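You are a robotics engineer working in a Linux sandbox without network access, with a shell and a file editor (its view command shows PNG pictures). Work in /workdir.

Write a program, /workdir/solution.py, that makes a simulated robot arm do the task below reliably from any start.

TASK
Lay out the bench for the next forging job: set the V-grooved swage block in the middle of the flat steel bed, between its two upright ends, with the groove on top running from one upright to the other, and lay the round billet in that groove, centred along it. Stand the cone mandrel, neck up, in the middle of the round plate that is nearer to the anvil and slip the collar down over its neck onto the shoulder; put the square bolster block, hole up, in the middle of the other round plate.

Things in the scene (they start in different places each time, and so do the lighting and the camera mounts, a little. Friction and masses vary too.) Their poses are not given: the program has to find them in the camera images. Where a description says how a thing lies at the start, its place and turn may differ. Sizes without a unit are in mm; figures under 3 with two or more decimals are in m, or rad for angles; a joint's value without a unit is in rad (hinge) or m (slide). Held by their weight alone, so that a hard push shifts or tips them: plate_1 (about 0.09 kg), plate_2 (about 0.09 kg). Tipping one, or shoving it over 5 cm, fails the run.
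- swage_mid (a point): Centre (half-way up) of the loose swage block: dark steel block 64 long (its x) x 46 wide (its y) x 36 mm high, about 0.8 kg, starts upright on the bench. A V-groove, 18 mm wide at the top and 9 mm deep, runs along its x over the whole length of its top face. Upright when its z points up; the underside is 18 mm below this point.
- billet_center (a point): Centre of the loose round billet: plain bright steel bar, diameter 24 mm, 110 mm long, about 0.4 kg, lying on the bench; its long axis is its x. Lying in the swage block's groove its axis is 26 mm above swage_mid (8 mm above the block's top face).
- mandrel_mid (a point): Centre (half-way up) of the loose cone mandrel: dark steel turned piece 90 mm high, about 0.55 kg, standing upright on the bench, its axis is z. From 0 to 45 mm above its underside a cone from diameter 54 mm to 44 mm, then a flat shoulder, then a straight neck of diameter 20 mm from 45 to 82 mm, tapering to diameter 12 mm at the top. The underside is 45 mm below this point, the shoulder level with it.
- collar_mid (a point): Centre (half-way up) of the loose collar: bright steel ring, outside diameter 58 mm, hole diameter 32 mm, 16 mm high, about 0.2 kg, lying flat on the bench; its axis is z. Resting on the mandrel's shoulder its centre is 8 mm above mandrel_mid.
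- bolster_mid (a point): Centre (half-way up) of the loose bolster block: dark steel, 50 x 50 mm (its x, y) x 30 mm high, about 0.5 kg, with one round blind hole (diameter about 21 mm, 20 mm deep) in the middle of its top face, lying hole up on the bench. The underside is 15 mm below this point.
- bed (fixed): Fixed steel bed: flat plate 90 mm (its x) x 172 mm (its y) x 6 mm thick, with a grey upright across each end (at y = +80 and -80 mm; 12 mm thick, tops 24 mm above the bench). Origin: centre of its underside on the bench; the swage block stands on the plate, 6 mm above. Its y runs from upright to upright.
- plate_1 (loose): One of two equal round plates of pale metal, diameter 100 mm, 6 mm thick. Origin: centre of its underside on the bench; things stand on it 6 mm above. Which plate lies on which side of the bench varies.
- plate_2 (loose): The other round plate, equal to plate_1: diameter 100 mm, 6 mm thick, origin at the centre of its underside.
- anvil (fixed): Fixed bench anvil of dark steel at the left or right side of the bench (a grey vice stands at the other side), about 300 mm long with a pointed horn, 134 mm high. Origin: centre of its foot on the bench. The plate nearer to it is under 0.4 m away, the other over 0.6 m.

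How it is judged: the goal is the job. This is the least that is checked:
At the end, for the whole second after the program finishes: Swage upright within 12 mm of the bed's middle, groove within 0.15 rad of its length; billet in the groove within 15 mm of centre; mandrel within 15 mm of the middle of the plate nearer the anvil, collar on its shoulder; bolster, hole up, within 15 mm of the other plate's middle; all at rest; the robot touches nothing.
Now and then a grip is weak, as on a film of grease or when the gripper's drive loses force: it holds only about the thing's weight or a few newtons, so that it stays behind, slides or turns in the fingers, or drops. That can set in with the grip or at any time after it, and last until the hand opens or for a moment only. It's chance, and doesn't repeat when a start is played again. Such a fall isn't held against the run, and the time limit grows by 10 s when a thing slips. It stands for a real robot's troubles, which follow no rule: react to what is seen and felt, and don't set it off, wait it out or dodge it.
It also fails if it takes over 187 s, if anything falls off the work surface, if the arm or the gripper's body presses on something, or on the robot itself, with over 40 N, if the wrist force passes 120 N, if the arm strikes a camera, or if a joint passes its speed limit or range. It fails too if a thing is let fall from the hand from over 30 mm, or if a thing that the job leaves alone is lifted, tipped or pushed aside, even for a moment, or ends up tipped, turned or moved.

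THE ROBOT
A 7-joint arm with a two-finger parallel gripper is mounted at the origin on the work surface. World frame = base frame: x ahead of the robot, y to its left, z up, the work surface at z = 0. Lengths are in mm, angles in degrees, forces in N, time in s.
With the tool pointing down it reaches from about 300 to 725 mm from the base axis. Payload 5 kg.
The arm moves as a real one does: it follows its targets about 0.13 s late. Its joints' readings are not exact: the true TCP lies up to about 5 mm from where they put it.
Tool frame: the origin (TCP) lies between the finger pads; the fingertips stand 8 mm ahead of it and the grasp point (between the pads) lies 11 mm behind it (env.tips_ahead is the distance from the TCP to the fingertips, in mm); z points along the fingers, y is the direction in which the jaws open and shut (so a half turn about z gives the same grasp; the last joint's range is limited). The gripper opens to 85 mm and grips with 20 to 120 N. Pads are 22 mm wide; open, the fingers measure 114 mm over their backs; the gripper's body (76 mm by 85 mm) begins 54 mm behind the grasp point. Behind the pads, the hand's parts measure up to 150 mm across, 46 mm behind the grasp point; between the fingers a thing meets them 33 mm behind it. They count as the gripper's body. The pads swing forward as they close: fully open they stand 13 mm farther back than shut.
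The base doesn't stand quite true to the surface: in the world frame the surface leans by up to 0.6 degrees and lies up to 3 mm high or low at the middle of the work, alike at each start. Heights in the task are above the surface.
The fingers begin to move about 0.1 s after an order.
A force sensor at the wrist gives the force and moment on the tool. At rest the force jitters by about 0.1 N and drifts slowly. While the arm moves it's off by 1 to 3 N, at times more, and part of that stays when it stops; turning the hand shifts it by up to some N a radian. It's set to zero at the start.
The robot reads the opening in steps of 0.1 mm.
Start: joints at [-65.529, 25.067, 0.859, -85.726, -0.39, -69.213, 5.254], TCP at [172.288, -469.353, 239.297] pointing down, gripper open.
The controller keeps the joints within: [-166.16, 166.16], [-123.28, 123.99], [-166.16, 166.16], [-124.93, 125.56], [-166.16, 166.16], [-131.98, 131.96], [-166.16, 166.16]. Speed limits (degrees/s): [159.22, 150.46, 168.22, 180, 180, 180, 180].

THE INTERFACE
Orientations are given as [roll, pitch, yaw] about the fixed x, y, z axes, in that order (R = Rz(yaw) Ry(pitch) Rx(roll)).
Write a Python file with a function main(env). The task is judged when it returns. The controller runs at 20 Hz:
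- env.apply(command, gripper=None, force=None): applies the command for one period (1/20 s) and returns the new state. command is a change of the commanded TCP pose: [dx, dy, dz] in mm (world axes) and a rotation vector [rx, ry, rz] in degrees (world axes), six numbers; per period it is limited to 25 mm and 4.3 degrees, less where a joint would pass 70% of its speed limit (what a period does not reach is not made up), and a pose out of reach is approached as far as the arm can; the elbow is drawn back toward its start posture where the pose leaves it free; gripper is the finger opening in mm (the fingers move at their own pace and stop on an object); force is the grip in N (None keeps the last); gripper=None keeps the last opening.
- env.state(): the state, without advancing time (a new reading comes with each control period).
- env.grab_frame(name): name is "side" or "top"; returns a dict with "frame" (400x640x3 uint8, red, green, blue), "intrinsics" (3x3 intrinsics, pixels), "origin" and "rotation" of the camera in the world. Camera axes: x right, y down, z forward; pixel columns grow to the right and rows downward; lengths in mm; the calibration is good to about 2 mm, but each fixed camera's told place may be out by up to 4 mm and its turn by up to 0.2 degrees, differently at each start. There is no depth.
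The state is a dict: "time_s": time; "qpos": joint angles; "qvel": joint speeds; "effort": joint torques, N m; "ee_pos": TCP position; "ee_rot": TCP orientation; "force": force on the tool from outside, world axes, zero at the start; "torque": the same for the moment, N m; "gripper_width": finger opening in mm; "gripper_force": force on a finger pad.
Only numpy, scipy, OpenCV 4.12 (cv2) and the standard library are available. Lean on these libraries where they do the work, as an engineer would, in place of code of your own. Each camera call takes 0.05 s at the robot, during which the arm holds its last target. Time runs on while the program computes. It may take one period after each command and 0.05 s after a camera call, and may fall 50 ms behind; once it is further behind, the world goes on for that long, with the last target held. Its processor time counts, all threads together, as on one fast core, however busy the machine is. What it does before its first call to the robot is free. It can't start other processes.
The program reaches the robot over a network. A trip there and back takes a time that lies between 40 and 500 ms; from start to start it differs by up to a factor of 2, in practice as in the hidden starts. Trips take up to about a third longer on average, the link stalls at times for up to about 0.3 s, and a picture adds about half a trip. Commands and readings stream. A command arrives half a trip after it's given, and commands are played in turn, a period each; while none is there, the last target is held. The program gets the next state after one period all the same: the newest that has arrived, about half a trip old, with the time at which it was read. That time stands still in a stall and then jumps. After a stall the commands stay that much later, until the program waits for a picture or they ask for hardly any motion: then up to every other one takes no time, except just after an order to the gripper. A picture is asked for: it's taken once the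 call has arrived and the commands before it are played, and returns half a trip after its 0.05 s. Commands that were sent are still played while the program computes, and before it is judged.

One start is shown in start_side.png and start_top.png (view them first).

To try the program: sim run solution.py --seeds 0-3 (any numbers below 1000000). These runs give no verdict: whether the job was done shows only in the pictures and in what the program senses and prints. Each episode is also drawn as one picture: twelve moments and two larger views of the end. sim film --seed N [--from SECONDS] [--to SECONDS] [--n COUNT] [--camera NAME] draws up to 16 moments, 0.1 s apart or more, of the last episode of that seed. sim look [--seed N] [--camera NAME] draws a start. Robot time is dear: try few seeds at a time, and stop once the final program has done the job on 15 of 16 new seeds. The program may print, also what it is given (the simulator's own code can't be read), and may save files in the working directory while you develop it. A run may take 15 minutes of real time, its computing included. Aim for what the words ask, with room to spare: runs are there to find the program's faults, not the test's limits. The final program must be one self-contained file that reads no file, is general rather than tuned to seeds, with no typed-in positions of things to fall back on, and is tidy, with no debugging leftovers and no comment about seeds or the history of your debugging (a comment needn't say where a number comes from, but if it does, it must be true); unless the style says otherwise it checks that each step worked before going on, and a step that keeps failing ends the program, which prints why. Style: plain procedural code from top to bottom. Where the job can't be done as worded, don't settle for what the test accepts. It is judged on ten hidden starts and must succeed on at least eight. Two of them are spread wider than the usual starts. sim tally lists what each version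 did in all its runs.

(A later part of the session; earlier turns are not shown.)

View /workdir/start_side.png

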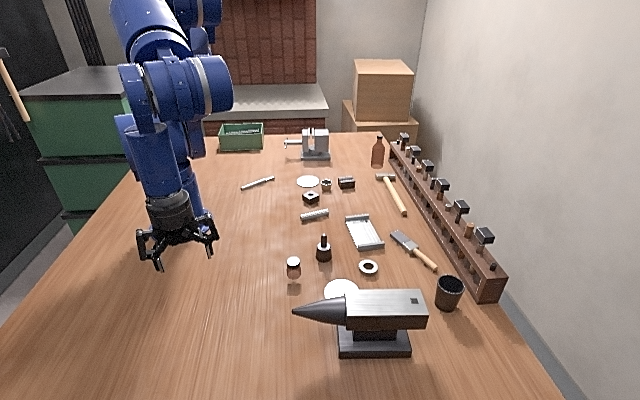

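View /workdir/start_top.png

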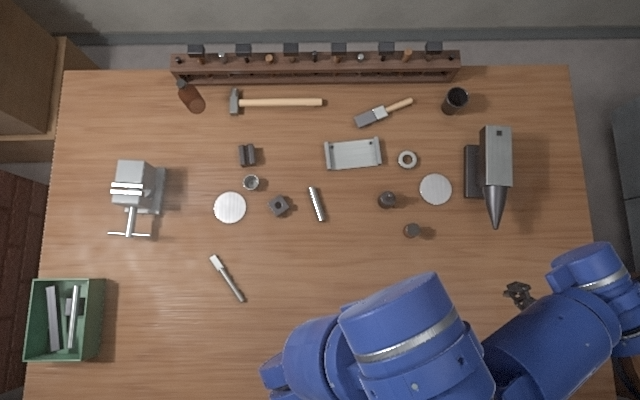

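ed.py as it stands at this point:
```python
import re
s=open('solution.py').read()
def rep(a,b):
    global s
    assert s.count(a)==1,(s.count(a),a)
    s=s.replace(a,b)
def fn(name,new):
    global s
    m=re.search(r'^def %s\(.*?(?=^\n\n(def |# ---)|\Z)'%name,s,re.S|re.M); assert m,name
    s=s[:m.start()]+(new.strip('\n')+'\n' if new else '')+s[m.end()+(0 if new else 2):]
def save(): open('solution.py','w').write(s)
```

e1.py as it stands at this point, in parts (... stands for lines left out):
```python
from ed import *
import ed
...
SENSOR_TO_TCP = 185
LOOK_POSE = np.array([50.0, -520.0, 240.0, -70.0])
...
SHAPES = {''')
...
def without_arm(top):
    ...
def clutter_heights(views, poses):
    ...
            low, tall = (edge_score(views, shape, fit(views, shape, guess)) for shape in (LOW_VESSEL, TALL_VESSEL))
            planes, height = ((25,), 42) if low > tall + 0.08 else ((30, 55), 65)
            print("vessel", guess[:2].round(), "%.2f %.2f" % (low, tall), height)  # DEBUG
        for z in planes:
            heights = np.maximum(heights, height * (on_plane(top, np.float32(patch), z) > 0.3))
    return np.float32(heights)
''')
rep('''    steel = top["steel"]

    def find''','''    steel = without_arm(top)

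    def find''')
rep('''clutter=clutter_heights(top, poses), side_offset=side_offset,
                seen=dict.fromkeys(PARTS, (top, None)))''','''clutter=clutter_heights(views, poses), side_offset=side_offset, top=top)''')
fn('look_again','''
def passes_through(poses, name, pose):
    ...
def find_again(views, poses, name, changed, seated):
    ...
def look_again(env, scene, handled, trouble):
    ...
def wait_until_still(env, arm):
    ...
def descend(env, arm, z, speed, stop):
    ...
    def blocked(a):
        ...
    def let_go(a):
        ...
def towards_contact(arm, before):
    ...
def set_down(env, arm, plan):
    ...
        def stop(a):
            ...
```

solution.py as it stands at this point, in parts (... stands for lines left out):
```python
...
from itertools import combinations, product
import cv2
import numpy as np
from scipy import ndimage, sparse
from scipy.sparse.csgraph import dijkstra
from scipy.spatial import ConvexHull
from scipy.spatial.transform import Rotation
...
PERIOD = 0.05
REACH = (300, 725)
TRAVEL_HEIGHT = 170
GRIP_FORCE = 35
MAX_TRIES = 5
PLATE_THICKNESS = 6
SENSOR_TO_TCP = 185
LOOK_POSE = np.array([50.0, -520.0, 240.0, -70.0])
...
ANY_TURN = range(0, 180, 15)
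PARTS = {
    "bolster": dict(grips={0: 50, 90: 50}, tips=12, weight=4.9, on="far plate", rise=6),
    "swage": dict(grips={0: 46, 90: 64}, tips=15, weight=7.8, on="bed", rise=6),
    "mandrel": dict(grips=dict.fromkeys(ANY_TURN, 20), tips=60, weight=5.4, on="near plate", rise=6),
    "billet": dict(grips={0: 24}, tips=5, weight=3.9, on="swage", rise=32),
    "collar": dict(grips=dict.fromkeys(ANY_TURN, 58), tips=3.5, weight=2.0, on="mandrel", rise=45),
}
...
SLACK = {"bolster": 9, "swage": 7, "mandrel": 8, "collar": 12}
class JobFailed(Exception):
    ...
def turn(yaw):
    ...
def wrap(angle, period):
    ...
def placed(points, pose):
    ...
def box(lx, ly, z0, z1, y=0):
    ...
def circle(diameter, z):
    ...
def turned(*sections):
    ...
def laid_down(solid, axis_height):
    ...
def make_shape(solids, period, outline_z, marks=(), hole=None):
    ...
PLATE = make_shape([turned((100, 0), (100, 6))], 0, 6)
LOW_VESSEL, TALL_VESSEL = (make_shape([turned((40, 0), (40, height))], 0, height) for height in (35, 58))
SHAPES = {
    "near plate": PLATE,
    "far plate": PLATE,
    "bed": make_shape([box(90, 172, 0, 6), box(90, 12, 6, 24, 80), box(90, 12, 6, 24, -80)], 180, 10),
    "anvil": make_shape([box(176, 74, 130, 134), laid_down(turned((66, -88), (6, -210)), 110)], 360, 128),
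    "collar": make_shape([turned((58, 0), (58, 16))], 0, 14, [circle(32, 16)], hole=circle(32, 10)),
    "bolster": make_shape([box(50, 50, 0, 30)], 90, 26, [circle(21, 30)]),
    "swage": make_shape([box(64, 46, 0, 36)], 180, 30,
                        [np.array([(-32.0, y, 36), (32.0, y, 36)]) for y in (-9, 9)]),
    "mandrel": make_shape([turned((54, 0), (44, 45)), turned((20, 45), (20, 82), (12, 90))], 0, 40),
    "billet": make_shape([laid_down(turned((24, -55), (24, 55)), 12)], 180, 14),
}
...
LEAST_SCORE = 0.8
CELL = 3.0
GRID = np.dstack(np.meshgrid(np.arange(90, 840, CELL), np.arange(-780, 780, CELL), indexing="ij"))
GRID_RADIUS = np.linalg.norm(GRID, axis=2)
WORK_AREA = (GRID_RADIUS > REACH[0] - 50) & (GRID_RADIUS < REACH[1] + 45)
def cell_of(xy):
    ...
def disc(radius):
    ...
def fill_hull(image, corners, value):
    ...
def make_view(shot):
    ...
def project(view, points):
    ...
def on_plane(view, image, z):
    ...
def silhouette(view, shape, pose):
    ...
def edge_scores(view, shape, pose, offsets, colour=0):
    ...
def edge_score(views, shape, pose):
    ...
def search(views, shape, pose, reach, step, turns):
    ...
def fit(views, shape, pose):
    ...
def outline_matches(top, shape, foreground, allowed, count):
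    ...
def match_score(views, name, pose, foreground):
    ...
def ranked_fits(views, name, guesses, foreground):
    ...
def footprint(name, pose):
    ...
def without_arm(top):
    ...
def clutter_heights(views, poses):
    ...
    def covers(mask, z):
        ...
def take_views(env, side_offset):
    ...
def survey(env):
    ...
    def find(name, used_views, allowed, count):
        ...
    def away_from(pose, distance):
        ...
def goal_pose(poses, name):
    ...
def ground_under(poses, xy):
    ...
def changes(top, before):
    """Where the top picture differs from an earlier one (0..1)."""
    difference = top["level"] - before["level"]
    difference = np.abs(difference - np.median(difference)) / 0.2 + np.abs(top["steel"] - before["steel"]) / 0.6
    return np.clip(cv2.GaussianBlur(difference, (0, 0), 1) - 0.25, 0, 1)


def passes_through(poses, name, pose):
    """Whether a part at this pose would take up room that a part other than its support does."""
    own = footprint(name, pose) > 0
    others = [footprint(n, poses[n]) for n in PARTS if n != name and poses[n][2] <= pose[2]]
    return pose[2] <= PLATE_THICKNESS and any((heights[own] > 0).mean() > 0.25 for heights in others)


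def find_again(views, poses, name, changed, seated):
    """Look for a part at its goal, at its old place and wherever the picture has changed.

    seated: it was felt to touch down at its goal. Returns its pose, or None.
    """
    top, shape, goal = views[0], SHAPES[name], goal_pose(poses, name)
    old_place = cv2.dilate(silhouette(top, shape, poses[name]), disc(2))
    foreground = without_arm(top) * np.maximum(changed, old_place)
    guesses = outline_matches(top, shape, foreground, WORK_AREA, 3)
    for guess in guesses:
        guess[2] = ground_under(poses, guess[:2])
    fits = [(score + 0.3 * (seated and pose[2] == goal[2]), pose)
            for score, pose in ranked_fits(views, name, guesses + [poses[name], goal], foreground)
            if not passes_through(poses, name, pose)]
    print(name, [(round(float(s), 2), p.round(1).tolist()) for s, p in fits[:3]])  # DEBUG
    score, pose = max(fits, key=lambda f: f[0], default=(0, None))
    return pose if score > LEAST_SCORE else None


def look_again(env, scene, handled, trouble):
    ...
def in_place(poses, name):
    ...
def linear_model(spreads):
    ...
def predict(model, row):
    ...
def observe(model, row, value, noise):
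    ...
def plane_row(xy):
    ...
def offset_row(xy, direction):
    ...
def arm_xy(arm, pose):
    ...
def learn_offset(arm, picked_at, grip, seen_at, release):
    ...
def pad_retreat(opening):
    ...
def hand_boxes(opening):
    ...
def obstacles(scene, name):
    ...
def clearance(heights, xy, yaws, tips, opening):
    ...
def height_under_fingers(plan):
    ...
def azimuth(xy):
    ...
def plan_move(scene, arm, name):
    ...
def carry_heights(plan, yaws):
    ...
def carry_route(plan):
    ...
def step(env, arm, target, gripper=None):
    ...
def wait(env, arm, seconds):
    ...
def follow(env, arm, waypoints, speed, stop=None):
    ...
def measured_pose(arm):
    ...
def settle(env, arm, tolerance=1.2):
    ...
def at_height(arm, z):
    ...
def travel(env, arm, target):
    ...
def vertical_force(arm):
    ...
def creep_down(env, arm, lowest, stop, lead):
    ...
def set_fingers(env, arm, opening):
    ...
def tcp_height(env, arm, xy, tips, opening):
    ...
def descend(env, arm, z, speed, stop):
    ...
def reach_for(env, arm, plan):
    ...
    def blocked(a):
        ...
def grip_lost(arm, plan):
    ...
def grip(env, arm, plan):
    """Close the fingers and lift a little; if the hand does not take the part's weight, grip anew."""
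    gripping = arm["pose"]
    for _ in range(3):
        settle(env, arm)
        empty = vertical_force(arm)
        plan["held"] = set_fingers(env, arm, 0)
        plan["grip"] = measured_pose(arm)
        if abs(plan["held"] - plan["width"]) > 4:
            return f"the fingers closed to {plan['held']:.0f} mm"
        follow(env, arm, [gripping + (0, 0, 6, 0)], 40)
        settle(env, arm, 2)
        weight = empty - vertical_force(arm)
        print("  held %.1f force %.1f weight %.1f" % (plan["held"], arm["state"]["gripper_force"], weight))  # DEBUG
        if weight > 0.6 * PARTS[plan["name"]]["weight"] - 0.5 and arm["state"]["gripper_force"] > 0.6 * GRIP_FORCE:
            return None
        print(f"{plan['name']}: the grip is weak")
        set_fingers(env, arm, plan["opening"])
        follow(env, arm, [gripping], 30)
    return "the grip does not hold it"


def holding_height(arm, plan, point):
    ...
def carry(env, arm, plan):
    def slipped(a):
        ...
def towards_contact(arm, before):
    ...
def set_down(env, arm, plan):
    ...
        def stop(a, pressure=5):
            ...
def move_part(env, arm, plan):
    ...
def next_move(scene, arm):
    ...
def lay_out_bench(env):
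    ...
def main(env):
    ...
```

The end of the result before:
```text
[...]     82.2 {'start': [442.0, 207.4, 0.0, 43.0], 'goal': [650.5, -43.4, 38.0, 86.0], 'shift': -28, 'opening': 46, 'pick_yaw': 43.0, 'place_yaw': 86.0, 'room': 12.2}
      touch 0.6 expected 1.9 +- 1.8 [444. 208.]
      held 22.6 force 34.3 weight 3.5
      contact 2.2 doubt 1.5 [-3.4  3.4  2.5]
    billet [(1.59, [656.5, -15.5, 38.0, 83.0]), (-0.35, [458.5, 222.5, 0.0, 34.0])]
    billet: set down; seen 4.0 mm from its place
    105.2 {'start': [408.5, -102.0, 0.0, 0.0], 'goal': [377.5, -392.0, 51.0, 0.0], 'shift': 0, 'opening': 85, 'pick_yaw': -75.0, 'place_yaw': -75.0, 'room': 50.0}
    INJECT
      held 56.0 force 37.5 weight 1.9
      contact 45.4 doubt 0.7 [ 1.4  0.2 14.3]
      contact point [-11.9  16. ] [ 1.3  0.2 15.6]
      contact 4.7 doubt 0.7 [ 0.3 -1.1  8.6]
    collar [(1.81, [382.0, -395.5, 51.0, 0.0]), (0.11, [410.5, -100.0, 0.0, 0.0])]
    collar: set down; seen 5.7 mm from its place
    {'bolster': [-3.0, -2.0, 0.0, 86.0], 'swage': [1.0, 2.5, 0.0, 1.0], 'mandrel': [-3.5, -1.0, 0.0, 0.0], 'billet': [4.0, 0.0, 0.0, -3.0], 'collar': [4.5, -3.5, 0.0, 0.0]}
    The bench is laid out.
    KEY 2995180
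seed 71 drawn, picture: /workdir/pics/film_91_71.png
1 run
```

```bash
cd /workdir; cat > e8.py <<'E'
from ed import *
import ed
rep('weight > 0.6 * PARTS[plan["name"]]["weight"] - 0.5','weight > 0.7 * PARTS[plan["name"]]["weight"] - 0.4')
fn('passes_through','''
def passes_through(poses, name, pose):
    """Whether a part on the bench, a plate or the bed at this pose would lie inside another part."""
    own = footprint(name, pose) > 0
    overlaps = [(footprint(other, poses[other])[own] > 0).mean() for other in PARTS if other != name]
    return pose[2] <= PLATE_THICKNESS and max(overlaps) > 0.25
''')
ed.save()
open('debug_version.py','w').write(ed.s)
ed.s=''.join(l for l in ed.s.splitlines(True) if '# DEBUG' not in l); ed.save()
E
python3 e8.py; awk 'length>120{print FILENAME": "FNR" "length}' solution.py; cat solution.py | sed -n '1,45p;235,420p'
```

```bash
cd /workdir; sed -n '420,900p' solution.py
```

View /workdir/pics/film_90_59.png

```text
solution.py: 319 122
solution.py: 598 130
"""Lay out the forging bench: swage and billet on the bed, mandrel and collar on the plate
nearer the anvil, bolster on the other plate.

The program repeats one cycle: look with the arm out of the way, choose a part that is not yet in its
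place, pick it up, carry it low and around the other things, and set it down by touch.
Lengths are in mm, angles in degrees. A part's pose is (x, y, height of its underside above
the bench, yaw) as the top camera sees it; a hand pose is (x, y, z, yaw) of the TCP.
"""
from itertools import combinations, product

import cv2
import numpy as np
from scipy import ndimage, sparse
from scipy.sparse.csgraph import dijkstra
from scipy.spatial import ConvexHull
from scipy.spatial.transform import Rotation

cv2.setNumThreads(1)

PERIOD = 0.05
REACH = (300, 725)
TRAVEL_HEIGHT = 170
GRIP_FORCE = 35
MAX_TRIES = 5
PLATE_THICKNESS = 6
SENSOR_TO_TCP = 185
LOOK_POSE = np.array([50.0, -520.0, 240.0, -70.0])

# grips: the part's width between the pads for each turn of the hand relative to the part
# tips: height of the fingertips above the part's underside
# on, rise: what it belongs on, and how far above that thing's underside
ANY_TURN = range(0, 180, 15)
PARTS = {
    "bolster": dict(grips={0: 50, 90: 50}, tips=12, weight=4.9, on="far plate", rise=6),
    "swage": dict(grips={0: 46, 90: 64}, tips=15, weight=7.8, on="bed", rise=6),
    "mandrel": dict(grips=dict.fromkeys(ANY_TURN, 20), tips=60, weight=5.4, on="near plate", rise=6),
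    "billet": dict(grips={0: 24}, tips=5, weight=3.9, on="swage", rise=32),
    "collar": dict(grips=dict.fromkeys(ANY_TURN, 58), tips=3.5, weight=2.0, on="mandrel", rise=45),
}
# How far from the middle of its support a part may be seen before it is moved again.
SLACK = {"bolster": 9, "swage": 7, "mandrel": 8, "collar": 12}


class JobFailed(Exception):
    """The job cannot go on."""
    half = int(shape["radius"] / CELL) + 5
    yaws = np.arange(0, shape["period"] or 1, 10)
    maps = []
    for yaw in yaws:
        inside = np.zeros((2 * half + 1, 2 * half + 1), np.uint8)
        for solid, value in [(solid, 1) for solid in shape["solids"]] + [(shape["hole"], 0)]:
            if solid is not None:
                fill_hull(inside, (solid @ turn(yaw).T)[:, 1::-1] / CELL + half, value)
        around = cv2.dilate(inside, disc(4)) - inside
        maps.append(cv2.filter2D(plan, -1, np.float32(inside / inside.sum() - around / around.sum())))
    best, best_yaw = np.max(maps, 0), np.argmax(maps, 0)
    peaks = np.argwhere((best == ndimage.maximum_filter(best, 11)) & allowed & (best > 0.15))
    peaks = peaks[np.argsort(-best[tuple(peaks.T)])[:count]]
    return [np.r_[GRID[i, j], 0, yaws[best_yaw[i, j]]] for i, j in peaks]


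def match_score(views, name, pose, foreground):
    """The evidence that the named thing is at this pose: edges, outline and what sets it apart."""
    top, shape = views[0], SHAPES[name]
    inside = silhouette(top, shape, pose) > 0
    around = cv2.dilate(np.uint8(inside), disc(4)) > inside
    if not inside.any():
        return 0
    score = 2 * edge_score(views, shape, pose) + foreground[inside].mean() - foreground[around].mean()
    if name in ("swage", "bolster", "mandrel"):
        darkness = np.median(top["level"][around]) - np.median(top["level"][inside])
        score += np.clip(darkness, -0.3, 0.3) - 0.3
    if name == "billet" and pose[2] == 0:
        # A longer or a shorter bar shows at the ends.
        spots = np.array([[(end * x, 0, 12) for x in xs] for xs in ((64, 68, 72), (40, 44, 48)) for end in (-1, 1)])
        steel = cv2.remap(foreground, project(top, placed(spots, pose)), None, cv2.INTER_LINEAR).mean(1)
        score += steel[2:].min() - steel[:2].max() - 0.5
    return score


def ranked_fits(views, name, guesses, foreground):
    """Fit the named thing at each guessed pose; (score, pose) pairs, best first."""
    poses = [fit(views, SHAPES[name], guess) for guess in guesses]
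    return sorted(((match_score(views, name, pose, foreground), pose) for pose in poses), key=lambda f: -f[0])


def footprint(name, pose):
    """Height of the named thing over each grid cell."""
    heights = np.zeros(GRID.shape[:2], np.float32)
    for solid in sorted(SHAPES[name]["solids"], key=lambda s: s[:, 2].max()):
        corners = placed(solid, pose)
        fill_hull(heights, cell_of(corners[:, :2])[:, ::-1], float(corners[:, 2].max()))
    return heights


def without_arm(top):
    """The steel map, cleared of the arm and whatever else reaches the picture's lower edge."""
    _, labels = cv2.connectedComponents(np.uint8(top["steel"] > 0.55))
    arm = np.isin(labels, labels[-1]) & (labels > 0)
    return top["steel"] * (cv2.dilate(np.uint8(arm), disc(3)) == 0)


def clutter_heights(views, poses):
    """A cautious height map of the things that the job leaves alone."""
    top = views[0]

    def covers(mask, z):
        return on_plane(top, np.float32(mask), z) > 0.3

    known = sum(silhouette(top, SHAPES[name], pose) for name, pose in poses.items())
    mapped = np.zeros_like(known)
    fill_hull(mapped, project(top, np.c_[GRID[[0, 0, -1, -1], [0, -1, 0, -1]], np.zeros(4)]), 1)
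    unknown = mapped > cv2.dilate(np.uint8(known > 0), disc(3))
    relative_level = top["level"] - cv2.medianBlur(np.uint8(top["level"] * 40), 41) / 40
    wooden_handles = cv2.morphologyEx(np.uint8((relative_level > 0.2) & unknown), cv2.MORPH_OPEN, disc(2))
    heights = 25 * covers(wooden_handles, 15)
    # A shadow loses colour and brightness alike; a thing loses more colour than brightness.
    greyer = (1 - top["steel"]) < 0.75 * np.exp(cv2.GaussianBlur(relative_level, (0, 0), 2))
    solid = without_arm(top) > np.where(greyer, 0.38, 0.6)
    steel = cv2.morphologyEx(np.uint8(solid & unknown), cv2.MORPH_OPEN, disc(1))
    count, labels = cv2.connectedComponents(steel)
    for patch in (labels == label for label in range(1, count)):
        large = patch.sum() > 800
        if not large:
            patch &= top["steel"] > 0.55 * top["steel"][patch].max()
        if patch.sum() < 25 or not covers(patch, 45).any():
            continue
        if large:
            # The anvil or the vice: a tall body, and a horn or a handle that overhangs.
            body = cv2.morphologyEx(cv2.morphologyEx(np.uint8(patch), cv2.MORPH_CLOSE, disc(4)), cv2.MORPH_OPEN, disc(10))
            layers = [(covers(body, 20) & covers(body, 90), 140), (covers(patch > cv2.dilate(body, disc(2)), 95), 140)]
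        elif patch.sum() > 6.5 * cv2.distanceTransform(np.uint8(patch), cv2.DIST_L2, 5).max() ** 2:
            layers = [(covers(patch, 12), 25)]
        else:
            guess = np.r_[GRID[covers(patch, 45)].mean(0), 0, 0]
            low, tall = (edge_score(views, shape, fit(views, shape, guess)) for shape in (LOW_VESSEL, TALL_VESSEL))
            layers = [(covers(patch, 25), 38) if low > tall + 0.08 else (covers(patch, 30) | covers(patch, 55), 65)]
        for cells, height in layers:
            heights = np.maximum(heights, height * cells)
    return np.float32(heights)


def take_views(env, side_offset):
    top, side = make_view(env.grab_frame("top")), make_view(env.grab_frame("side"))
    side["origin"] = side["origin"] - side_offset
    return top, side


def survey(env):
    """Find everything in the first pictures."""
    views = top, side = take_views(env, 0)
    steel = without_arm(top)

    def find(name, used_views, allowed, count):
        fits = ranked_fits(used_views, name, outline_matches(top, SHAPES[name], steel, allowed, count), steel)
        if not fits or fits[0][0] < LEAST_SCORE:
            raise JobFailed(f"the {name} is not to be seen")
        return fits

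    def away_from(pose, distance):
        return np.linalg.norm(GRID - pose[:2], axis=2) > distance

    free = WORK_AREA.copy()
    plates = [find("near plate", [top], free, 3)[0][1]]
    plates.append(find("far plate", [top], free & away_from(plates[0], 90), 3)[0][1])
    bed = find("bed", [top], free, 3)[0][1]
    beside_one_plate = (away_from(plates[0], 500) != away_from(plates[1], 500)) & away_from(bed, 150)
    anvil = find("anvil", [top], beside_one_plate, 6)[0][1]
    plates.sort(key=lambda plate: np.linalg.norm(plate[:2] - anvil[:2]))
    poses = {"near plate": plates[0], "far plate": plates[1], "bed": bed}

    # Shift the side camera so that it agrees with the top one on the plates and the bed.
    offsets = np.array([(x, 0, z) for x in range(-18, 19) for z in range(-18, 19)])
    side_offset = offsets[sum(edge_scores(side, SHAPES[n], p, offsets) for n, p in poses.items()).argmax()]
    side["origin"] = side["origin"] - side_offset

    bulky = cv2.morphologyEx(np.uint8(steel > 0.55), cv2.MORPH_OPEN, disc(13))
    free &= on_plane(top, cv2.dilate(bulky, disc(3)), 15) == 0
    # Of the ways to give each part a place of its own, take the one with the best total score.
    choices = [choice for choice in product(*(find(name, views, free, 11)[:3] for name in PARTS))
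               if all(np.linalg.norm(a[1][:2] - b[1][:2]) > 35 for a, b in combinations(choice, 2))]
    if not choices:
        raise JobFailed("the parts cannot be told apart")
    best = max(choices, key=lambda choice: sum(score for score, _ in choice))
    poses.update((name, pose) for name, (_, pose) in zip(PARTS, best))
    clutter = np.maximum(clutter_heights(views, poses), footprint("anvil", anvil))
    return dict(poses=poses, clutter=clutter, side_offset=side_offset, top=top)


def goal_pose(poses, name):
    support = poses[PARTS[name]["on"]]
    return support + (0, 0, PARTS[name]["rise"], 90 if name == "swage" else 0)


def ground_under(poses, xy):
    """Height of what a part at xy would stand on: the bench, a plate or the bed."""
    cell = tuple(np.clip(cell_of(xy).round().astype(int), 0, np.array(GRID.shape[:2]) - 1))
    raised = any(footprint(name, poses[name])[cell] > 0 for name in ("near plate", "far plate", "bed"))
    return PLATE_THICKNESS * raised


def changes(top, before):
    """Where the top picture differs from an earlier one (0..1)."""
    difference = top["level"] - before["level"]
    difference = np.abs(difference - np.median(difference)) / 0.2 + np.abs(top["steel"] - before["steel"]) / 0.6
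    return np.clip(cv2.GaussianBlur(difference, (0, 0), 1) - 0.25, 0, 1)


def passes_through(poses, name, pose):
    """Whether a part on the bench, a plate or the bed at this pose would lie inside another part."""
    own = footprint(name, pose) > 0
    overlaps = [(footprint(other, poses[other])[own] > 0).mean() for other in PARTS if other != name]
    return pose[2] <= PLATE_THICKNESS and max(overlaps) > 0.25


def find_again(views, poses, name, changed, seated):
    """Look for a part at its goal, at its old place and wherever the picture has changed.

    seated: it was felt to touch down at its goal. Returns its pose, or None.
    """
    top, shape, goal = views[0], SHAPES[name], goal_pose(poses, name)
    old_place = cv2.dilate(silhouette(top, shape, poses[name]), disc(2))
    foreground = without_arm(top) * np.maximum(changed, old_place)
    guesses = outline_matches(top, shape, foreground, WORK_AREA, 3)
    for guess in guesses:
        guess[2] = ground_under(poses, guess[:2])
    fits = [(score + 0.3 * (seated and pose[2] == goal[2]), pose)
            for score, pose in ranked_fits(views, name, guesses + [poses[name], goal], foreground)
            if not passes_through(poses, name, pose)]
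    score, pose = max(fits, key=lambda f: f[0], default=(0, None))
    return pose if score > LEAST_SCORE else None
```

```text
    return pose if score > LEAST_SCORE else None


def look_again(env, scene, handled, trouble):
    """Find the part that was just handled and, after a mishap, any other that has been disturbed."""
    views = take_views(env, scene["side_offset"])
    top, poses = views[0], scene["poses"]
    changed = changes(top, scene["top"])
    scene["top"] = top
    for name in ("near plate", "far plate"):
        rough = search([top], PLATE, poses[name], 54 if trouble else 4, 2, [0])
        poses[name] = search([top], PLATE, rough, 2, 0.5, [0])
    pose = find_again(views, poses, handled, changed, trouble is None)
    if pose is None:
        raise JobFailed(f"the {handled} is no longer to be seen, or has fallen over")
    poses[handled] = pose
    if trouble is None:
        return
    covered = cv2.dilate(silhouette(top, SHAPES[handled], pose), disc(3))
    for name, part in PARTS.items():
        uncovered = silhouette(top, SHAPES[name], poses[name]) > covered
        laden = any(PARTS[n]["on"] == name and poses[n][2] > PLATE_THICKNESS for n in PARTS)
        if not laden and uncovered.any() and changed[uncovered].mean() > 0.1:
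            pose = find_again(views, poses, name, changed, False)
            poses[name] = poses[name] if pose is None else pose


def in_place(poses, name):
    goal = goal_pose(poses, name)
    along, across, height = (poses[name] - goal)[:3] @ turn(goal[3])
    skew = abs(wrap(poses[name][3] - goal[3], 180))
    if name == "billet":
        return abs(height) < 1 and abs(along) < 11 and abs(across) < 9 and skew < 9
    return abs(height) < 1 and np.hypot(along, across) < SLACK[name] and (name != "swage" or skew < 5)


# ------------------------------------------------------------------ calibration on the job
# Two linear models are refined as the job goes on: the bench's height, from touching it, and
# the offset from camera to arm coordinates, from seeing where the parts were put down.

def linear_model(spreads):
    return dict(mean=np.zeros(len(spreads)), covariance=np.diag(np.square(spreads, dtype=float)))


def predict(model, row):
    return row @ model["mean"], np.sqrt(row @ model["covariance"] @ row)


def observe(model, row, value, noise):
    """A Kalman update."""
    expected, spread = predict(model, row)
    gain = model["covariance"] @ row / (spread ** 2 + noise ** 2)
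    model["mean"] = model["mean"] + gain * (value - expected)
    model["covariance"] = model["covariance"] - np.outer(gain, row @ model["covariance"])


def plane_row(xy):
    return np.array([1, xy[0] - np.mean(REACH), xy[1]])


def offset_row(xy, direction):
    return np.kron(direction[:2], plane_row(xy))


def arm_xy(arm, pose):
    return pose[:2] + arm["offset"]["mean"].reshape(2, 3) @ plane_row(pose)


def learn_offset(arm, picked_at, grip, seen_at, release):
    """The part was centred between the pads, and lay along them as it did when it was picked."""
    along_grip, (along_release, across_release) = turn(grip[3])[:2, 0], turn(release[3])[:2, :2].T
    was, now = grip[:2] - picked_at[:2], release[:2] - seen_at[:2]
    for row, value in ((offset_row(seen_at, across_release), now @ across_release),
                       (offset_row(seen_at, along_release) - offset_row(picked_at, along_grip),
                        now @ along_release - was @ along_grip)):
        expected, spread = predict(arm["offset"], row)
        if abs(value - expected) < 3 * np.hypot(spread, 1.2):
            observe(arm["offset"], row, value, 1.2)


# ------------------------------------------------------------------ planning

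def pad_retreat(opening):
    """How far the pads stand behind their shut position; they swing on 57 mm links."""
    return 56.5 - np.sqrt(56.8 ** 2 - (opening / 2 - 5.4) ** 2)


def hand_boxes(opening):
    """The hand as boxes: half size along the pads, half size across them, height above the tips."""
    half = opening / 2
    fingers = [(12, half + 15, 0), (15, half + 24, 30), (18, half + 33, 39), (20, 72, 60)]
    return fingers + [(43, 43, 60), (60, 60, 150)]


def obstacles(scene, name):
    return np.max([scene["clutter"]] + [footprint(n, p) for n, p in scene["poses"].items() if n != name], 0)


def clearance(heights, xy, yaws, tips, opening):
    """For each yaw, the gap between the hand and the nearest thing that stands above its tips."""
    near = (np.linalg.norm(GRID - xy, axis=2) < 130) & (heights > tips)
    gaps = []
    for yaw in yaws:
        local = np.abs((GRID[near] - xy) @ turn(yaw)[:2, :2])
        gap = 50.0
        for along, across, above in hand_boxes(opening):
            dx, dy = local[:, 0] - along, local[:, 1] - across
            flat = np.hypot(dx.clip(0), dy.clip(0)) + np.maximum(dx, dy).clip(None, 0)
            dz = tips + above - heights[near]
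            gap = min(gap, np.where(dz > 0, np.hypot(flat.clip(0), 2 * dz), flat).min(initial=gap))
        gaps.append(gap)
    return np.array(gaps)


def height_under_fingers(plan):
    """The highest thing over which the fingertips come down or close."""
    along, across, _ = hand_boxes(plan["opening"])[0]
    local = np.abs((GRID - plan["start"][:2]) @ turn(plan["pick_yaw"])[:2, :2])
    beside_part = (local[..., 0] < along) & (local[..., 1] < across) & (local[..., 1] > plan["width"] / 2)
    return plan["heights"][beside_part].max()


def azimuth(xy):
    return np.degrees(np.arctan2(xy[1], xy[0]))


def plan_move(scene, arm, name):
    """Choose the grip, the opening and the hand's yaw at both ends, for most room and least turning.

    The plan's start and goal are the points of the part's underside below the hand.
    """
    part, poses = PARTS[name], scene["poses"]
    pose, goal = poses[name], goal_pose(poses, name)
    heights = obstacles(scene, name)
    beside_goal = np.where(footprint(part["on"], poses[part["on"]]) > 0, 0, heights)
    room_at_goal = {width: clearance(beside_goal, goal[:2], ANY_TURN, goal[2] + part["tips"], width + 16)
                    for width in set(part["grips"].values())}
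    if name in ("swage", "billet"):
        swings = wrap(goal[3] - pose[3], 180) + np.array([-180, 0, 180])
    else:
        swings = np.arange(-90, 91, 15)
    shifts = (0, -14, 14, -28, 28) if name == "billet" else (0,)
    lowest_tips = pose[2] + (part["tips"] if name == "mandrel" else 0)
    plans = []
    for (relative, width), shift, spare in product(part["grips"].items(), shifts, (30, 22, 16)):
        opening = min(width + spare, 85)
        start = np.r_[placed(np.array([shift, 0, 0]), pose), pose[3]]
        yaw = wrap(pose[3] + relative - azimuth(start), 180) + azimuth(start)
        room = clearance(heights, start[:2], [yaw], lowest_tips, opening)[0]
        for pick_yaw, swing in product((yaw - 180, yaw, yaw + 180), swings):
            place_yaw = pick_yaw + swing
            if max(abs(pick_yaw - azimuth(start)), abs(place_yaw - azimuth(goal))) > 140:
                continue
            goal_room = np.interp(place_yaw, ANY_TURN, room_at_goal[width], period=180)
            # Setting a part down teaches the offset across the pads; the collar needs it known.
            doubt = predict(arm["offset"], offset_row(goal, turn(place_yaw)[:, 1]))[1]
            value = (2 * min(room, (opening - width) / 2) + 0.3 * min(room, 25) + min(goal_room, 20)
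                     - 0.4 * abs(shift) - 0.02 * abs(swing) - 0.01 * abs(pick_yaw - LOOK_POSE[3])
                     + (-doubt if name == "collar" else doubt))
            plans.append(dict(name=name, start=start, goal=goal + np.r_[turn(pose[3] + swing)[:, 0] * shift, 0],
                              shift=shift, heights=heights, width=width, opening=opening, pick_yaw=pick_yaw,
                              place_yaw=place_yaw, room=min(room, goal_room), value=value))
    return max(plans, key=lambda plan: plan["value"])


def carry_heights(plan, yaws):
    """For each grid cell, how high the part's underside must be for it and the hand to pass at these yaws."""
    name, tips = plan["name"], PARTS[plan["name"]]["tips"]
    part_turn = plan["start"][3] - plan["pick_yaw"]
    bodies = [((np.vstack(SHAPES[name]["solids"]) - (plan["shift"], 0, 0)) @ turn(part_turn).T, 0)]
    bodies += [(box(2 * along, 2 * across, 0, 0), tips + above) for along, across, above in hand_boxes(plan["width"])]
    # A part that slides out must get clear of the fingers before it lands, or they would drag it.
    headroom = max(SHAPES[name]["height"] - tips + 5, 18)
    needed = np.full(GRID.shape[:2], headroom, np.float32)
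    for corners, above in bodies:
        swept = np.zeros((81, 81), np.uint8)
        for yaw in yaws:
            fill_hull(swept, (corners @ turn(yaw).T)[:, 1::-1] / CELL + 40, 1)
        needed = np.maximum(needed, cv2.dilate(plan["heights"], cv2.dilate(swept, disc(4))) - above + (18 if above else headroom))
    return needed


def carry_route(plan):
    """Waypoints (x, y, underside height, hand yaw) that keep the part low by going around things."""
    yaws = np.linspace(plan["pick_yaw"], plan["place_yaw"], 13)
    quarters = np.array([carry_heights(plan, yaws[k:k + 4]) for k in (0, 3, 6, 9)])
    needed = quarters.max(0)
    stride = 3
    cost = 1 + (cv2.GaussianBlur(needed, (0, 0), 4) - needed.min()) / 10
    cost += 50 * ((GRID_RADIUS < REACH[0] + 35) | (GRID_RADIUS > REACH[1] - 25))
    cost = cost[::stride, ::stride]
    index = np.arange(cost.size).reshape(cost.shape)
    links = [(index[1:], index[:-1], 1), (index[:, 1:], index[:, :-1], 1),
             (index[1:, 1:], index[:-1, :-1], 2 ** 0.5), (index[1:, :-1], index[:-1, 1:], 2 ** 0.5)]
    graph = sum(sparse.csr_matrix((length * (cost.flat[a] + cost.flat[b]).ravel(), (a.ravel(), b.ravel())),
                                  shape=(cost.size, cost.size)) for a, b, length in links)
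    first, last = (index[tuple((cell_of(plan[end][:2]) / stride).round().astype(int))] for end in ("start", "goal"))
    _, towards_goal = dijkstra(graph, directed=False, indices=last, return_predecessors=True)
    nodes = [first]
    while nodes[-1] != last:
        nodes.append(towards_goal[nodes[-1]])
    points = GRID[::stride, ::stride].reshape(-1, 2)[nodes[1:-1]]
    points = np.vstack([[plan["start"][:2]] * 8, points, [plan["goal"][:2]] * 8])
    points = ndimage.gaussian_filter1d(points, 2.5, axis=0, mode="nearest")
    distance = np.r_[0, np.cumsum(np.linalg.norm(np.diff(points, axis=0), axis=1))]
    share = distance / max(distance[-1], 1e-6)
    z = quarters[(np.minimum(4 * share, 3).astype(int), *cell_of(points).round().astype(int).T)]
    z = np.max(z - 1.2 * np.abs(distance[:, None] - distance), axis=1)
    return np.c_[points, z, yaws[0] + share * (yaws[-1] - yaws[0])]


# ------------------------------------------------------------------ motion

def step(env, arm, target, gripper=None):
    """Command a hand pose for one period."""
    change = target - arm["pose"]
    arm["pose"] = np.array(target, float)
    arm["state"] = env.apply(np.r_[change[:3], 0, 0, change[3]], gripper, GRIP_FORCE)
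    arm["lift"] = arm["lift"][-4:] + [arm["state"]["force"][2]]
    return arm["state"]


def wait(env, arm, seconds):
    for _ in range(round(seconds / PERIOD)):
        step(env, arm, arm["pose"])


def follow(env, arm, waypoints, speed, stop=None):
    """Move through the hand poses with smooth ramps; False if stop(arm) ended the move."""
    path = np.vstack([arm["pose"], waypoints])
    legs = np.diff(path, axis=0)
    wrist_turns = np.diff(path[:, 3] - azimuth(path.T))
    times = np.max([np.linalg.norm(legs[:, :3], axis=1) / speed, np.abs(legs[:, 3]) / 75, np.abs(wrist_turns) / 100], 0)
    times = np.r_[0, np.cumsum(times + 1e-9)]
    ticks = np.arange(0, times[-1] + PERIOD, PERIOD)
    ramp = 4 + round(speed / 80)
    progress = np.convolve(np.r_[ticks, [ticks[-1]] * ramp], np.ones(ramp) / ramp)[1:len(ticks) + ramp]
    for t in progress:
        step(env, arm, np.array([np.interp(t, times, column) for column in path.T]))
        if stop and stop(arm):
            return False
    return True


def measured_pose(arm):
    state = arm["state"]
    return np.r_[state["ee_pos"], arm["pose"][3] + wrap(state["ee_rot"][2] - arm["pose"][3], 360)]


def settle(env, arm, tolerance=1.2):
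    """Wait for the arm to come to rest on its target, making up any motion that was cut short."""
    target = arm["pose"]
    for _ in range(3):
        for tick in range(40):
            speed = np.abs(step(env, arm, target)["qvel"]).max()
            error = np.abs(measured_pose(arm) - target).max()
            # Friction in the joints can hold the arm just off its target for long.
            if speed < 2 * tolerance and error < (tolerance if tick < 16 else max(tolerance, 2.5)):
                return
        arm["pose"] = measured_pose(arm)
        follow(env, arm, [target], 100)
    raise JobFailed(f"the arm does not reach {target.round()}")


def at_height(arm, z):
    return np.r_[arm["pose"][:2], z, arm["pose"][3]]


def travel(env, arm, target):
    """Rise clear of everything and swing about the base to the target."""
    start = at_height(arm, max(arm["pose"][2], TRAVEL_HEIGHT))
    share = np.linspace(0, 1, 20)
    angle = np.radians(azimuth(start) + share * (azimuth(target) - azimuth(start)))
    radius = np.interp(share, (0, 1), (np.linalg.norm(start[:2]), np.linalg.norm(target[:2])))
    arc = np.c_[radius * np.cos(angle), radius * np.sin(angle), start[2:] + np.outer(share, target[2:] - start[2:])]
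    if arm["pose"][2] < start[2]:
        follow(env, arm, [start], 220)
    follow(env, arm, arc, 460)


def vertical_force(arm):
    return np.median(arm["lift"])


def creep_down(env, arm, lowest, stop, lead):
    """Lower the hand until stop(arm) holds; the height there, or None.

    The command never runs more than lead mm ahead of the readings, which bounds the contact
    force however late they come.
    """
    for _ in range(500):
        z = arm["state"]["ee_pos"][2]
        if stop(arm):
            step(env, arm, at_height(arm, z + 0.2))
            return z
        if z < lowest:
            break
        step(env, arm, at_height(arm, np.clip(z - lead, arm["pose"][2] - lead / 8, arm["pose"][2])))
    return None


def set_fingers(env, arm, opening):
    """Move the fingers and wait until they have stopped; their opening then."""
    widths = [step(env, arm, arm["pose"], opening)["gripper_width"]]
    started = arm["state"]["time_s"]
    while arm["state"]["time_s"] < started + 2.5:
        last = arm["state"]["time_s"]
        state = step(env, arm, arm["pose"])
        if state["time_s"] > last:
            widths.append(state["gripper_width"])
        arrived = abs(widths[-1] - opening) < 1.5
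        if arrived or (abs(widths[-1] - widths[0]) > 2 and len(widths) > 4 and np.ptp(widths[-4:]) < 0.3):
            break
    return widths[-1]


def tcp_height(env, arm, xy, tips, opening):
    """The TCP height that puts the fingertips this far above the bench."""
    return predict(arm["bench"], plane_row(xy))[0] + tips + env.tips_ahead - pad_retreat(opening)


def descend(env, arm, z, speed, stop):
    """Lower the hand to z; if stop(arm) holds on the way, halt where the hand was and return False."""
    if follow(env, arm, [at_height(arm, z)], speed, stop):
        for _ in range(20):
            if step(env, arm, arm["pose"])["ee_pos"][2] < z + 0.7 or stop(arm):
                break
        if not stop(arm):
            return True
    step(env, arm, at_height(arm, min(arm["state"]["ee_pos"][2], arm["pose"][2] + 24)))
    return False


# ------------------------------------------------------------------ handling a part
# Each of these steps returns None if it worked, or else says what went wrong.

def reach_for(env, arm, plan):
    """Bring the open fingers around the part, feeling for the bench if its height there is in doubt."""
    name, start, opening = plan["name"], plan["start"], plan["opening"]
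    xy = arm_xy(arm, start)
    tips, floor = start[2] + PARTS[name]["tips"], height_under_fingers(plan)
    if floor > tips + PLATE_THICKNESS:
        raise JobFailed(f"there is no room for the fingers beside the {name}")
    step(env, arm, arm["pose"], opening)
    travel(env, arm, np.r_[xy, TRAVEL_HEIGHT, plan["pick_yaw"]])
    above = tcp_height(env, arm, xy, start[2] + SHAPES[name]["height"] + 15, opening)
    follow(env, arm, [at_height(arm, above)], 200)
    settle(env, arm, 2)
    empty = vertical_force(arm)

    def blocked(a):
        return a["state"]["force"][2] > empty + 6

    bench, doubt = predict(arm["bench"], plane_row(xy))
    gripping = tcp_height(env, arm, xy, max(tips, floor + 2), plan["width"])
    touching = tcp_height(env, arm, xy, 0, opening)
    feel = name != "mandrel" and start[2] == floor == 0 and doubt > 1.0
    if not descend(env, arm, touching + 2.3 * doubt + 2 if feel else gripping, 60, blocked):
        return "the fingers met something on the way down"
    if feel:
        contact = creep_down(env, arm, touching - 3 * doubt - 3, blocked, 1.6)
        if contact is None:
            return "the fingers did not find the bench"
        observe(arm["bench"], plane_row(xy), bench + contact - touching, 1.0)
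        follow(env, arm, [at_height(arm, gripping + contact - touching)], 60)
    return None


def grip_lost(arm, plan):
    return arm["state"]["gripper_width"] < plan["held"] - 4


def grip(env, arm, plan):
    """Close the fingers and lift a little; if the hand does not take the part's weight, grip anew."""
    gripping = arm["pose"]
    for _ in range(3):
        settle(env, arm)
        empty = vertical_force(arm)
        plan["held"] = set_fingers(env, arm, 0)
        plan["grip"] = measured_pose(arm)
        if abs(plan["held"] - plan["width"]) > 4:
            return f"the fingers closed to {plan['held']:.0f} mm"
        follow(env, arm, [gripping + (0, 0, 6, 0)], 40)
        settle(env, arm, 2)
        weight = empty - vertical_force(arm)
        if weight > 0.7 * PARTS[plan["name"]]["weight"] - 0.4 and arm["state"]["gripper_force"] > 0.6 * GRIP_FORCE:
            return None
        print(f"{plan['name']}: the grip is weak")
        set_fingers(env, arm, plan["opening"])
        follow(env, arm, [gripping], 30)
    return "the grip does not hold it"


def holding_height(arm, plan, point):
    """The TCP height at which the held part's underside is at (x, y, height above the bench)."""
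    slope = predict(arm["bench"], plane_row(point) - plane_row(plan["start"]))[0]
    return plan["grip"][2] + slope + point[2] - plan["start"][2]


def carry(env, arm, plan):
    def slipped(a):
        return grip_lost(a, plan)

    waypoints = np.array([np.r_[arm_xy(arm, p), holding_height(arm, plan, p), p[3]] for p in plan["route"]])
    if not follow(env, arm, [at_height(arm, waypoints[0, 2])], 90, slipped):
        return "it slipped out as it was lifted"
    if follow(env, arm, waypoints, 170, slipped):
        settle(env, arm, 1.2 if plan["name"] == "collar" else 2)
    return "it slipped out on the way" if slipped(arm) else None


def towards_contact(arm, before):
    """The horizontal direction from the hand's axis to where it has just met something."""
    force = arm["state"]["force"] - before["force"]
    moment = 1000 * (arm["state"]["torque"] - before["torque"]) - np.cross((0, 0, -SENSOR_TO_TCP), force)
    return np.array([-moment[1], moment[0]]) / max(np.hypot(moment[0], moment[1]), 1e-6)


def set_down(env, arm, plan):
    name, goal, hover = plan["name"], plan["goal"], arm["pose"][2]
    seated = holding_height(arm, plan, goal)
    if name != "collar" and hover > seated + 55:
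        descend(env, arm, seated + 45, 90, lambda a: grip_lost(a, plan))
    doubt = predict(arm["bench"], plane_row(goal) - plane_row(plan["start"]))[1]
    for _ in range(4):
        before = arm["state"]
        unloaded = vertical_force(arm) + PARTS[name]["weight"]

        def stop(a, pressure=5):
            return a["state"]["force"][2] > unloaded + pressure or grip_lost(a, plan)

        if not stop(arm) and descend(env, arm, seated + 1.5 * doubt + 3, 30, stop):
            contact = creep_down(env, arm, seated - 3 * doubt - 5, lambda a: stop(a, 1.5), 1.8)
        else:
            contact = arm["pose"][2]
        if grip_lost(arm, plan):
            return "it slipped out as it was lowered"
        if contact is None:
            return "it did not touch down"
        if name != "collar" or contact < seated + 15:
            plan["release"] = measured_pose(arm)
            return None if abs(contact - seated) < 3 * doubt + 4 else "it touched down too high"
        # The collar has met the tip of the neck: lift it and bring its hole nearer.
        aside = np.r_[8 * towards_contact(arm, before), 0, 0]
        follow(env, arm, [at_height(arm, hover), at_height(arm, hover) + aside], 50)
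        settle(env, arm)
    raise JobFailed("the collar does not go over the neck")


def move_part(env, arm, plan):
    plan["route"] = carry_route(plan)
    trouble = (reach_for(env, arm, plan) or grip(env, arm, plan) or carry(env, arm, plan)
               or set_down(env, arm, plan))
    set_fingers(env, arm, min(plan["width"] + 16, 85))
    travel(env, arm, LOOK_POSE)
    settle(env, arm, 8)
    return trouble


# ------------------------------------------------------------------ the job

def next_move(scene, arm):
    """The plan for the next part that is out of place, putting off a cramped one; None when done."""
    poses = scene["poses"]
    ready = [name for name, part in PARTS.items()
             if not in_place(poses, name) and (part["on"] not in PARTS or in_place(poses, part["on"]))]
    plans = []
    for name in ready:
        plans.append(plan_move(scene, arm, name))
        if plans[-1]["room"] > 10:
            break
    return max(plans, key=lambda plan: plan["room"], default=None)


def lay_out_bench(env):
    state = env.state()
    arm = dict(pose=np.r_[state["ee_pos"], state["ee_rot"][2]], state=state, lift=[],
               bench=linear_model((2.5, 0.009, 0.01)), offset=linear_model((4, 0.007, 0.007) * 2))
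    travel(env, arm, LOOK_POSE)
    settle(env, arm, 8)
    scene = survey(env)
```

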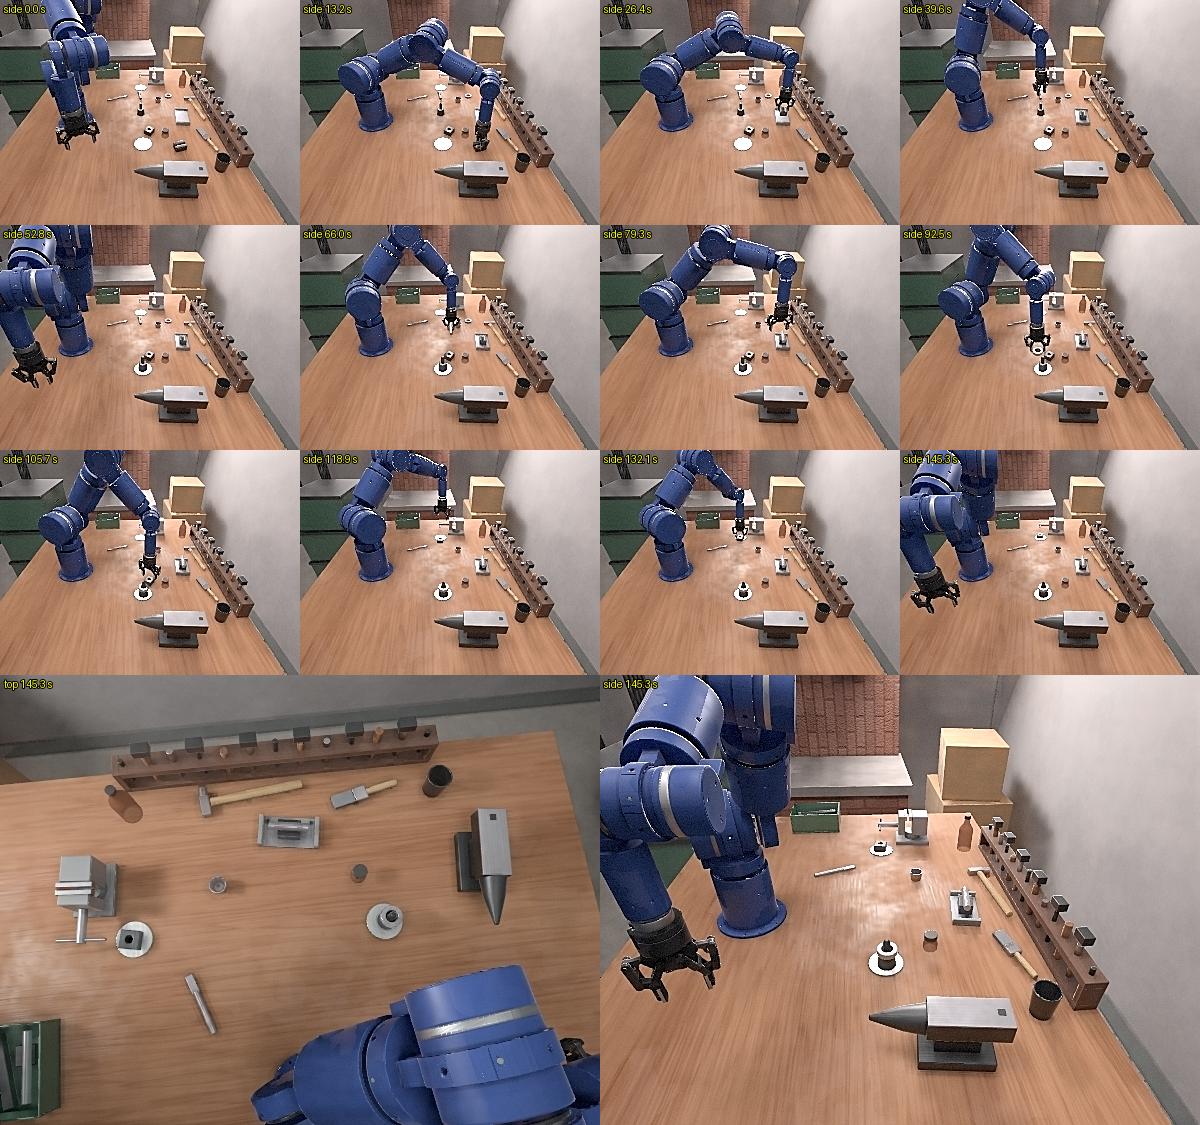

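```bash
cd /workdir; cat > e9.py <<'E'
from ed import *
import ed
fn('wait','')
rep("[50.0, -520.0, 240.0, -70.0]","[-40.0, -520.0, 240.0, -80.0]")
rep('''    steel = without_arm(top)

    def find''','''    steel = top["steel"]

    def find''')
rep("    for name, part in PARTS.items():\n        uncovered","    for name in PARTS:\n        uncovered")
rep('''def learn_offset(arm, picked_at, grip, seen_at, release):''','''def learn_offset(arm, picked_at, gripped, seen_at, released):''')
rep('''turn(grip[3])[:2, 0], turn(release[3])[:2, :2].T
    was, now = grip[:2] - picked_at[:2], release[:2]''','''turn(gripped[3])[:2, 0], turn(released[3])[:2, :2].T
    was, now = gripped[:2] - picked_at[:2], released[:2]''')
rep("position; they swing on 57 mm links.","position, modelled as a swing on 57 mm links.")
rep('''            body = cv2.morphologyEx(cv2.morphologyEx(np.uint8(patch), cv2.MORPH_CLOSE, disc(4)), cv2.MORPH_OPEN, disc(10))
''','''            body = cv2.morphologyEx(np.uint8(patch), cv2.MORPH_CLOSE, disc(4))
            body = cv2.morphologyEx(body, cv2.MORPH_OPEN, disc(10))
''')
rep('''    for corners, above in bodies:
''','''    for corners, above in bodies:
        margin = 18 if above else headroom
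''')
rep("- above + (18 if above else headroom))","- above + margin)")
rep('''        elif patch.sum() > 6.5 * cv2.distanceTransform(np.uint8(patch), cv2.DIST_L2, 5).max() ** 2:
''','''        elif patch.sum() > 6.5 * cv2.distanceTransform(np.uint8(patch), cv2.DIST_L2, 5).max() ** 2:
            # Long for its width: a tool lying flat.
''')
rep('''            guess = np.r_[GRID[covers''','''            # Compact: a jar or a cup, counted as tall unless it is clearly low.
            guess = np.r_[GRID[covers''')
rep('''The program repeats one cycle: look with the arm out of the way, choose a part that is not yet in its
place, pick it up,''','''The program repeats one cycle: look with the arm out of the way, choose a part that is not yet
in its place, pick it up,''')
rep('''    times = np.max([np.linalg.norm(legs[:, :3], axis=1) / speed, np.abs(legs[:, 3]) / 75, np.abs(wrist_turns) / 100], 0)''','''    times = np.max([np.linalg.norm(legs[:, :3], axis=1) / speed, abs(legs[:, 3]) / 75, abs(wrist_turns) / 100], 0)''')
rep('''def set_down(env, arm, plan):
''','''def set_down(env, arm, plan):
    """Lower the part until its support is felt to take its weight."""
''')
rep('''def carry(env, arm, plan):
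''','''def carry(env, arm, plan):
    """Follow the route to above the goal, stopping at once if the part leaves the fingers."""
''')
rep('''# tips: height of the fingertips above the part's underside
''','''# tips: height of the fingertips above the part's underside; weight: in N
''')
ed.s=ed.s.replace('arm["lift"]','arm["recent_fz"]').replace("lift=[]","recent_fz=[]")
ed.save()
E
python3 e9.py; tail -48 solution.py; python3 -m pyflakes solution.py 2>&1 | head -3; md5sum solution.py; sim run solution.py --seeds 1000-1003 | tee final.log
```

```text
def next_move(scene, arm):
    """The plan for the next part that is out of place, putting off a cramped one; None when done."""
    poses = scene["poses"]
    ready = [name for name, part in PARTS.items()
             if not in_place(poses, name) and (part["on"] not in PARTS or in_place(poses, part["on"]))]
    plans = []
    for name in ready:
        plans.append(plan_move(scene, arm, name))
        if plans[-1]["room"] > 10:
            break
    return max(plans, key=lambda plan: plan["room"], default=None)


def lay_out_bench(env):
    state = env.state()
    arm = dict(pose=np.r_[state["ee_pos"], state["ee_rot"][2]], state=state, recent_fz=[],
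               bench=linear_model((2.5, 0.009, 0.01)), offset=linear_model((4, 0.007, 0.007) * 2))
    travel(env, arm, LOOK_POSE)
    settle(env, arm, 8)
    scene = survey(env)
    tries = dict.fromkeys(PARTS, 0)
    while (plan := next_move(scene, arm)) is not None:
        name = plan["name"]
        tries[name] += 1
        if tries[name] > MAX_TRIES:
            raise JobFailed(f"the {name} is still out of place after {MAX_TRIES} tries; it may have fallen over")
        if not REACH[0] - 40 < np.linalg.norm(plan["start"][:2]) < REACH[1] + 25:
            raise JobFailed(f"the {name} is out of reach")
        trouble = move_part(env, arm, plan)
        poses = scene["poses"]
        for _ in range(8):
            # After a mishap, look until the part has stopped rolling.
            last_seen = poses[name]
            look_again(env, scene, name, trouble)
            if trouble is None or np.linalg.norm((poses[name] - last_seen)[:2]) < 3:
                break
        if trouble is None and PARTS[name]["on"] not in PARTS:
            learn_offset(arm, plan["start"], plan["grip"], poses[name], plan["release"])
        miss = np.linalg.norm((poses[name] - goal_pose(poses, name))[:2])
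        print(f"{name}: {trouble or 'set down'}; seen {miss:.1f} mm from its place")


def main(env):
    try:
        lay_out_bench(env)
        print("The bench is laid out.")
    except JobFailed as reason:
        print(f"Stopped: {reason}.")
fdf05898fda4dd2d3833940a10142a9d  solution.py
seed 1000: ran (122.45 s, 4.53 s of it while the program computed)
  peaks (forces smoothed over 0.04 s; joint_speed as a share of its limit): {'wrist_N': 27.07, 'joint_speed': 0.45}
  printed:
    bolster: set down; seen 2.5 mm from its place
    swage: set down; seen 0.5 mm from its place
    mandrel: the grip is weak
    mandrel: set down; seen 0.5 mm from its place
    billet: the grip is weak
    billet: set down; seen 6.7 mm from its place
    collar: set down; seen 2.7 mm from its place
    The bench is laid out.
seed 1001: ran (116.87 s, 5.99 s of it while the program computed)
  peaks (forces smoothed over 0.04 s; joint_speed as a share of its limit): {'wrist_N': 33.2, 'joint_speed': 0.47}
  printed:
    bolster: set down; seen 2.7 mm from its place
    swage: set down; seen 1.1 mm from its place
    mandrel: set down; seen 3.0 mm from its place
    billet: set down; seen 1.5 mm from its place
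    collar: set down; seen 0.7 mm from its place
    The bench is laid out.
seed 1002: ran (108.72 s, 5.62 s of it while the program computed)
  peaks (forces smoothed over 0.04 s; joint_speed as a share of its limit): {'wrist_N': 22.95, 'joint_speed': 0.35}
  printed:
    bolster: set down; seen 4.6 mm from its place
    swage: set down; seen 2.0 mm from its place
    mandrel: set down; seen 6.5 mm from its place
    billet: set down; seen 3.2 mm from its place
    collar: set down; seen 4.5 mm from its place
    The bench is laid out.
seed 1003: ran (123.57 s, 6.38 s of it while the program computed)
  peaks (forces smoothed over 0.04 s; joint_speed as a share of its limit): {'wrist_N': 34.4, 'joint_speed': 0.46}
  printed:
    bolster: the grip is weak
    bolster: set down; seen 0.0 mm from its place
    swage: set down; seen 4.1 mm from its place
    mandrel: set down; seen 1.8 mm from its place
    billet: set down; seen 1.8 mm from its place
    collar: set down; seen 1.8 mm from its place
    The bench is laid out.
seed 1000 drawn, picture: /workdir/pics/film_95_1000.png
seed 1001 drawn, picture: /workdir/pics/film_95_1001.png
seed 1002 drawn, picture: /workdir/pics/film_95_1002.png
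seed 1003 drawn, picture: /workdir/pics/film_95_1003.png
4 run
```

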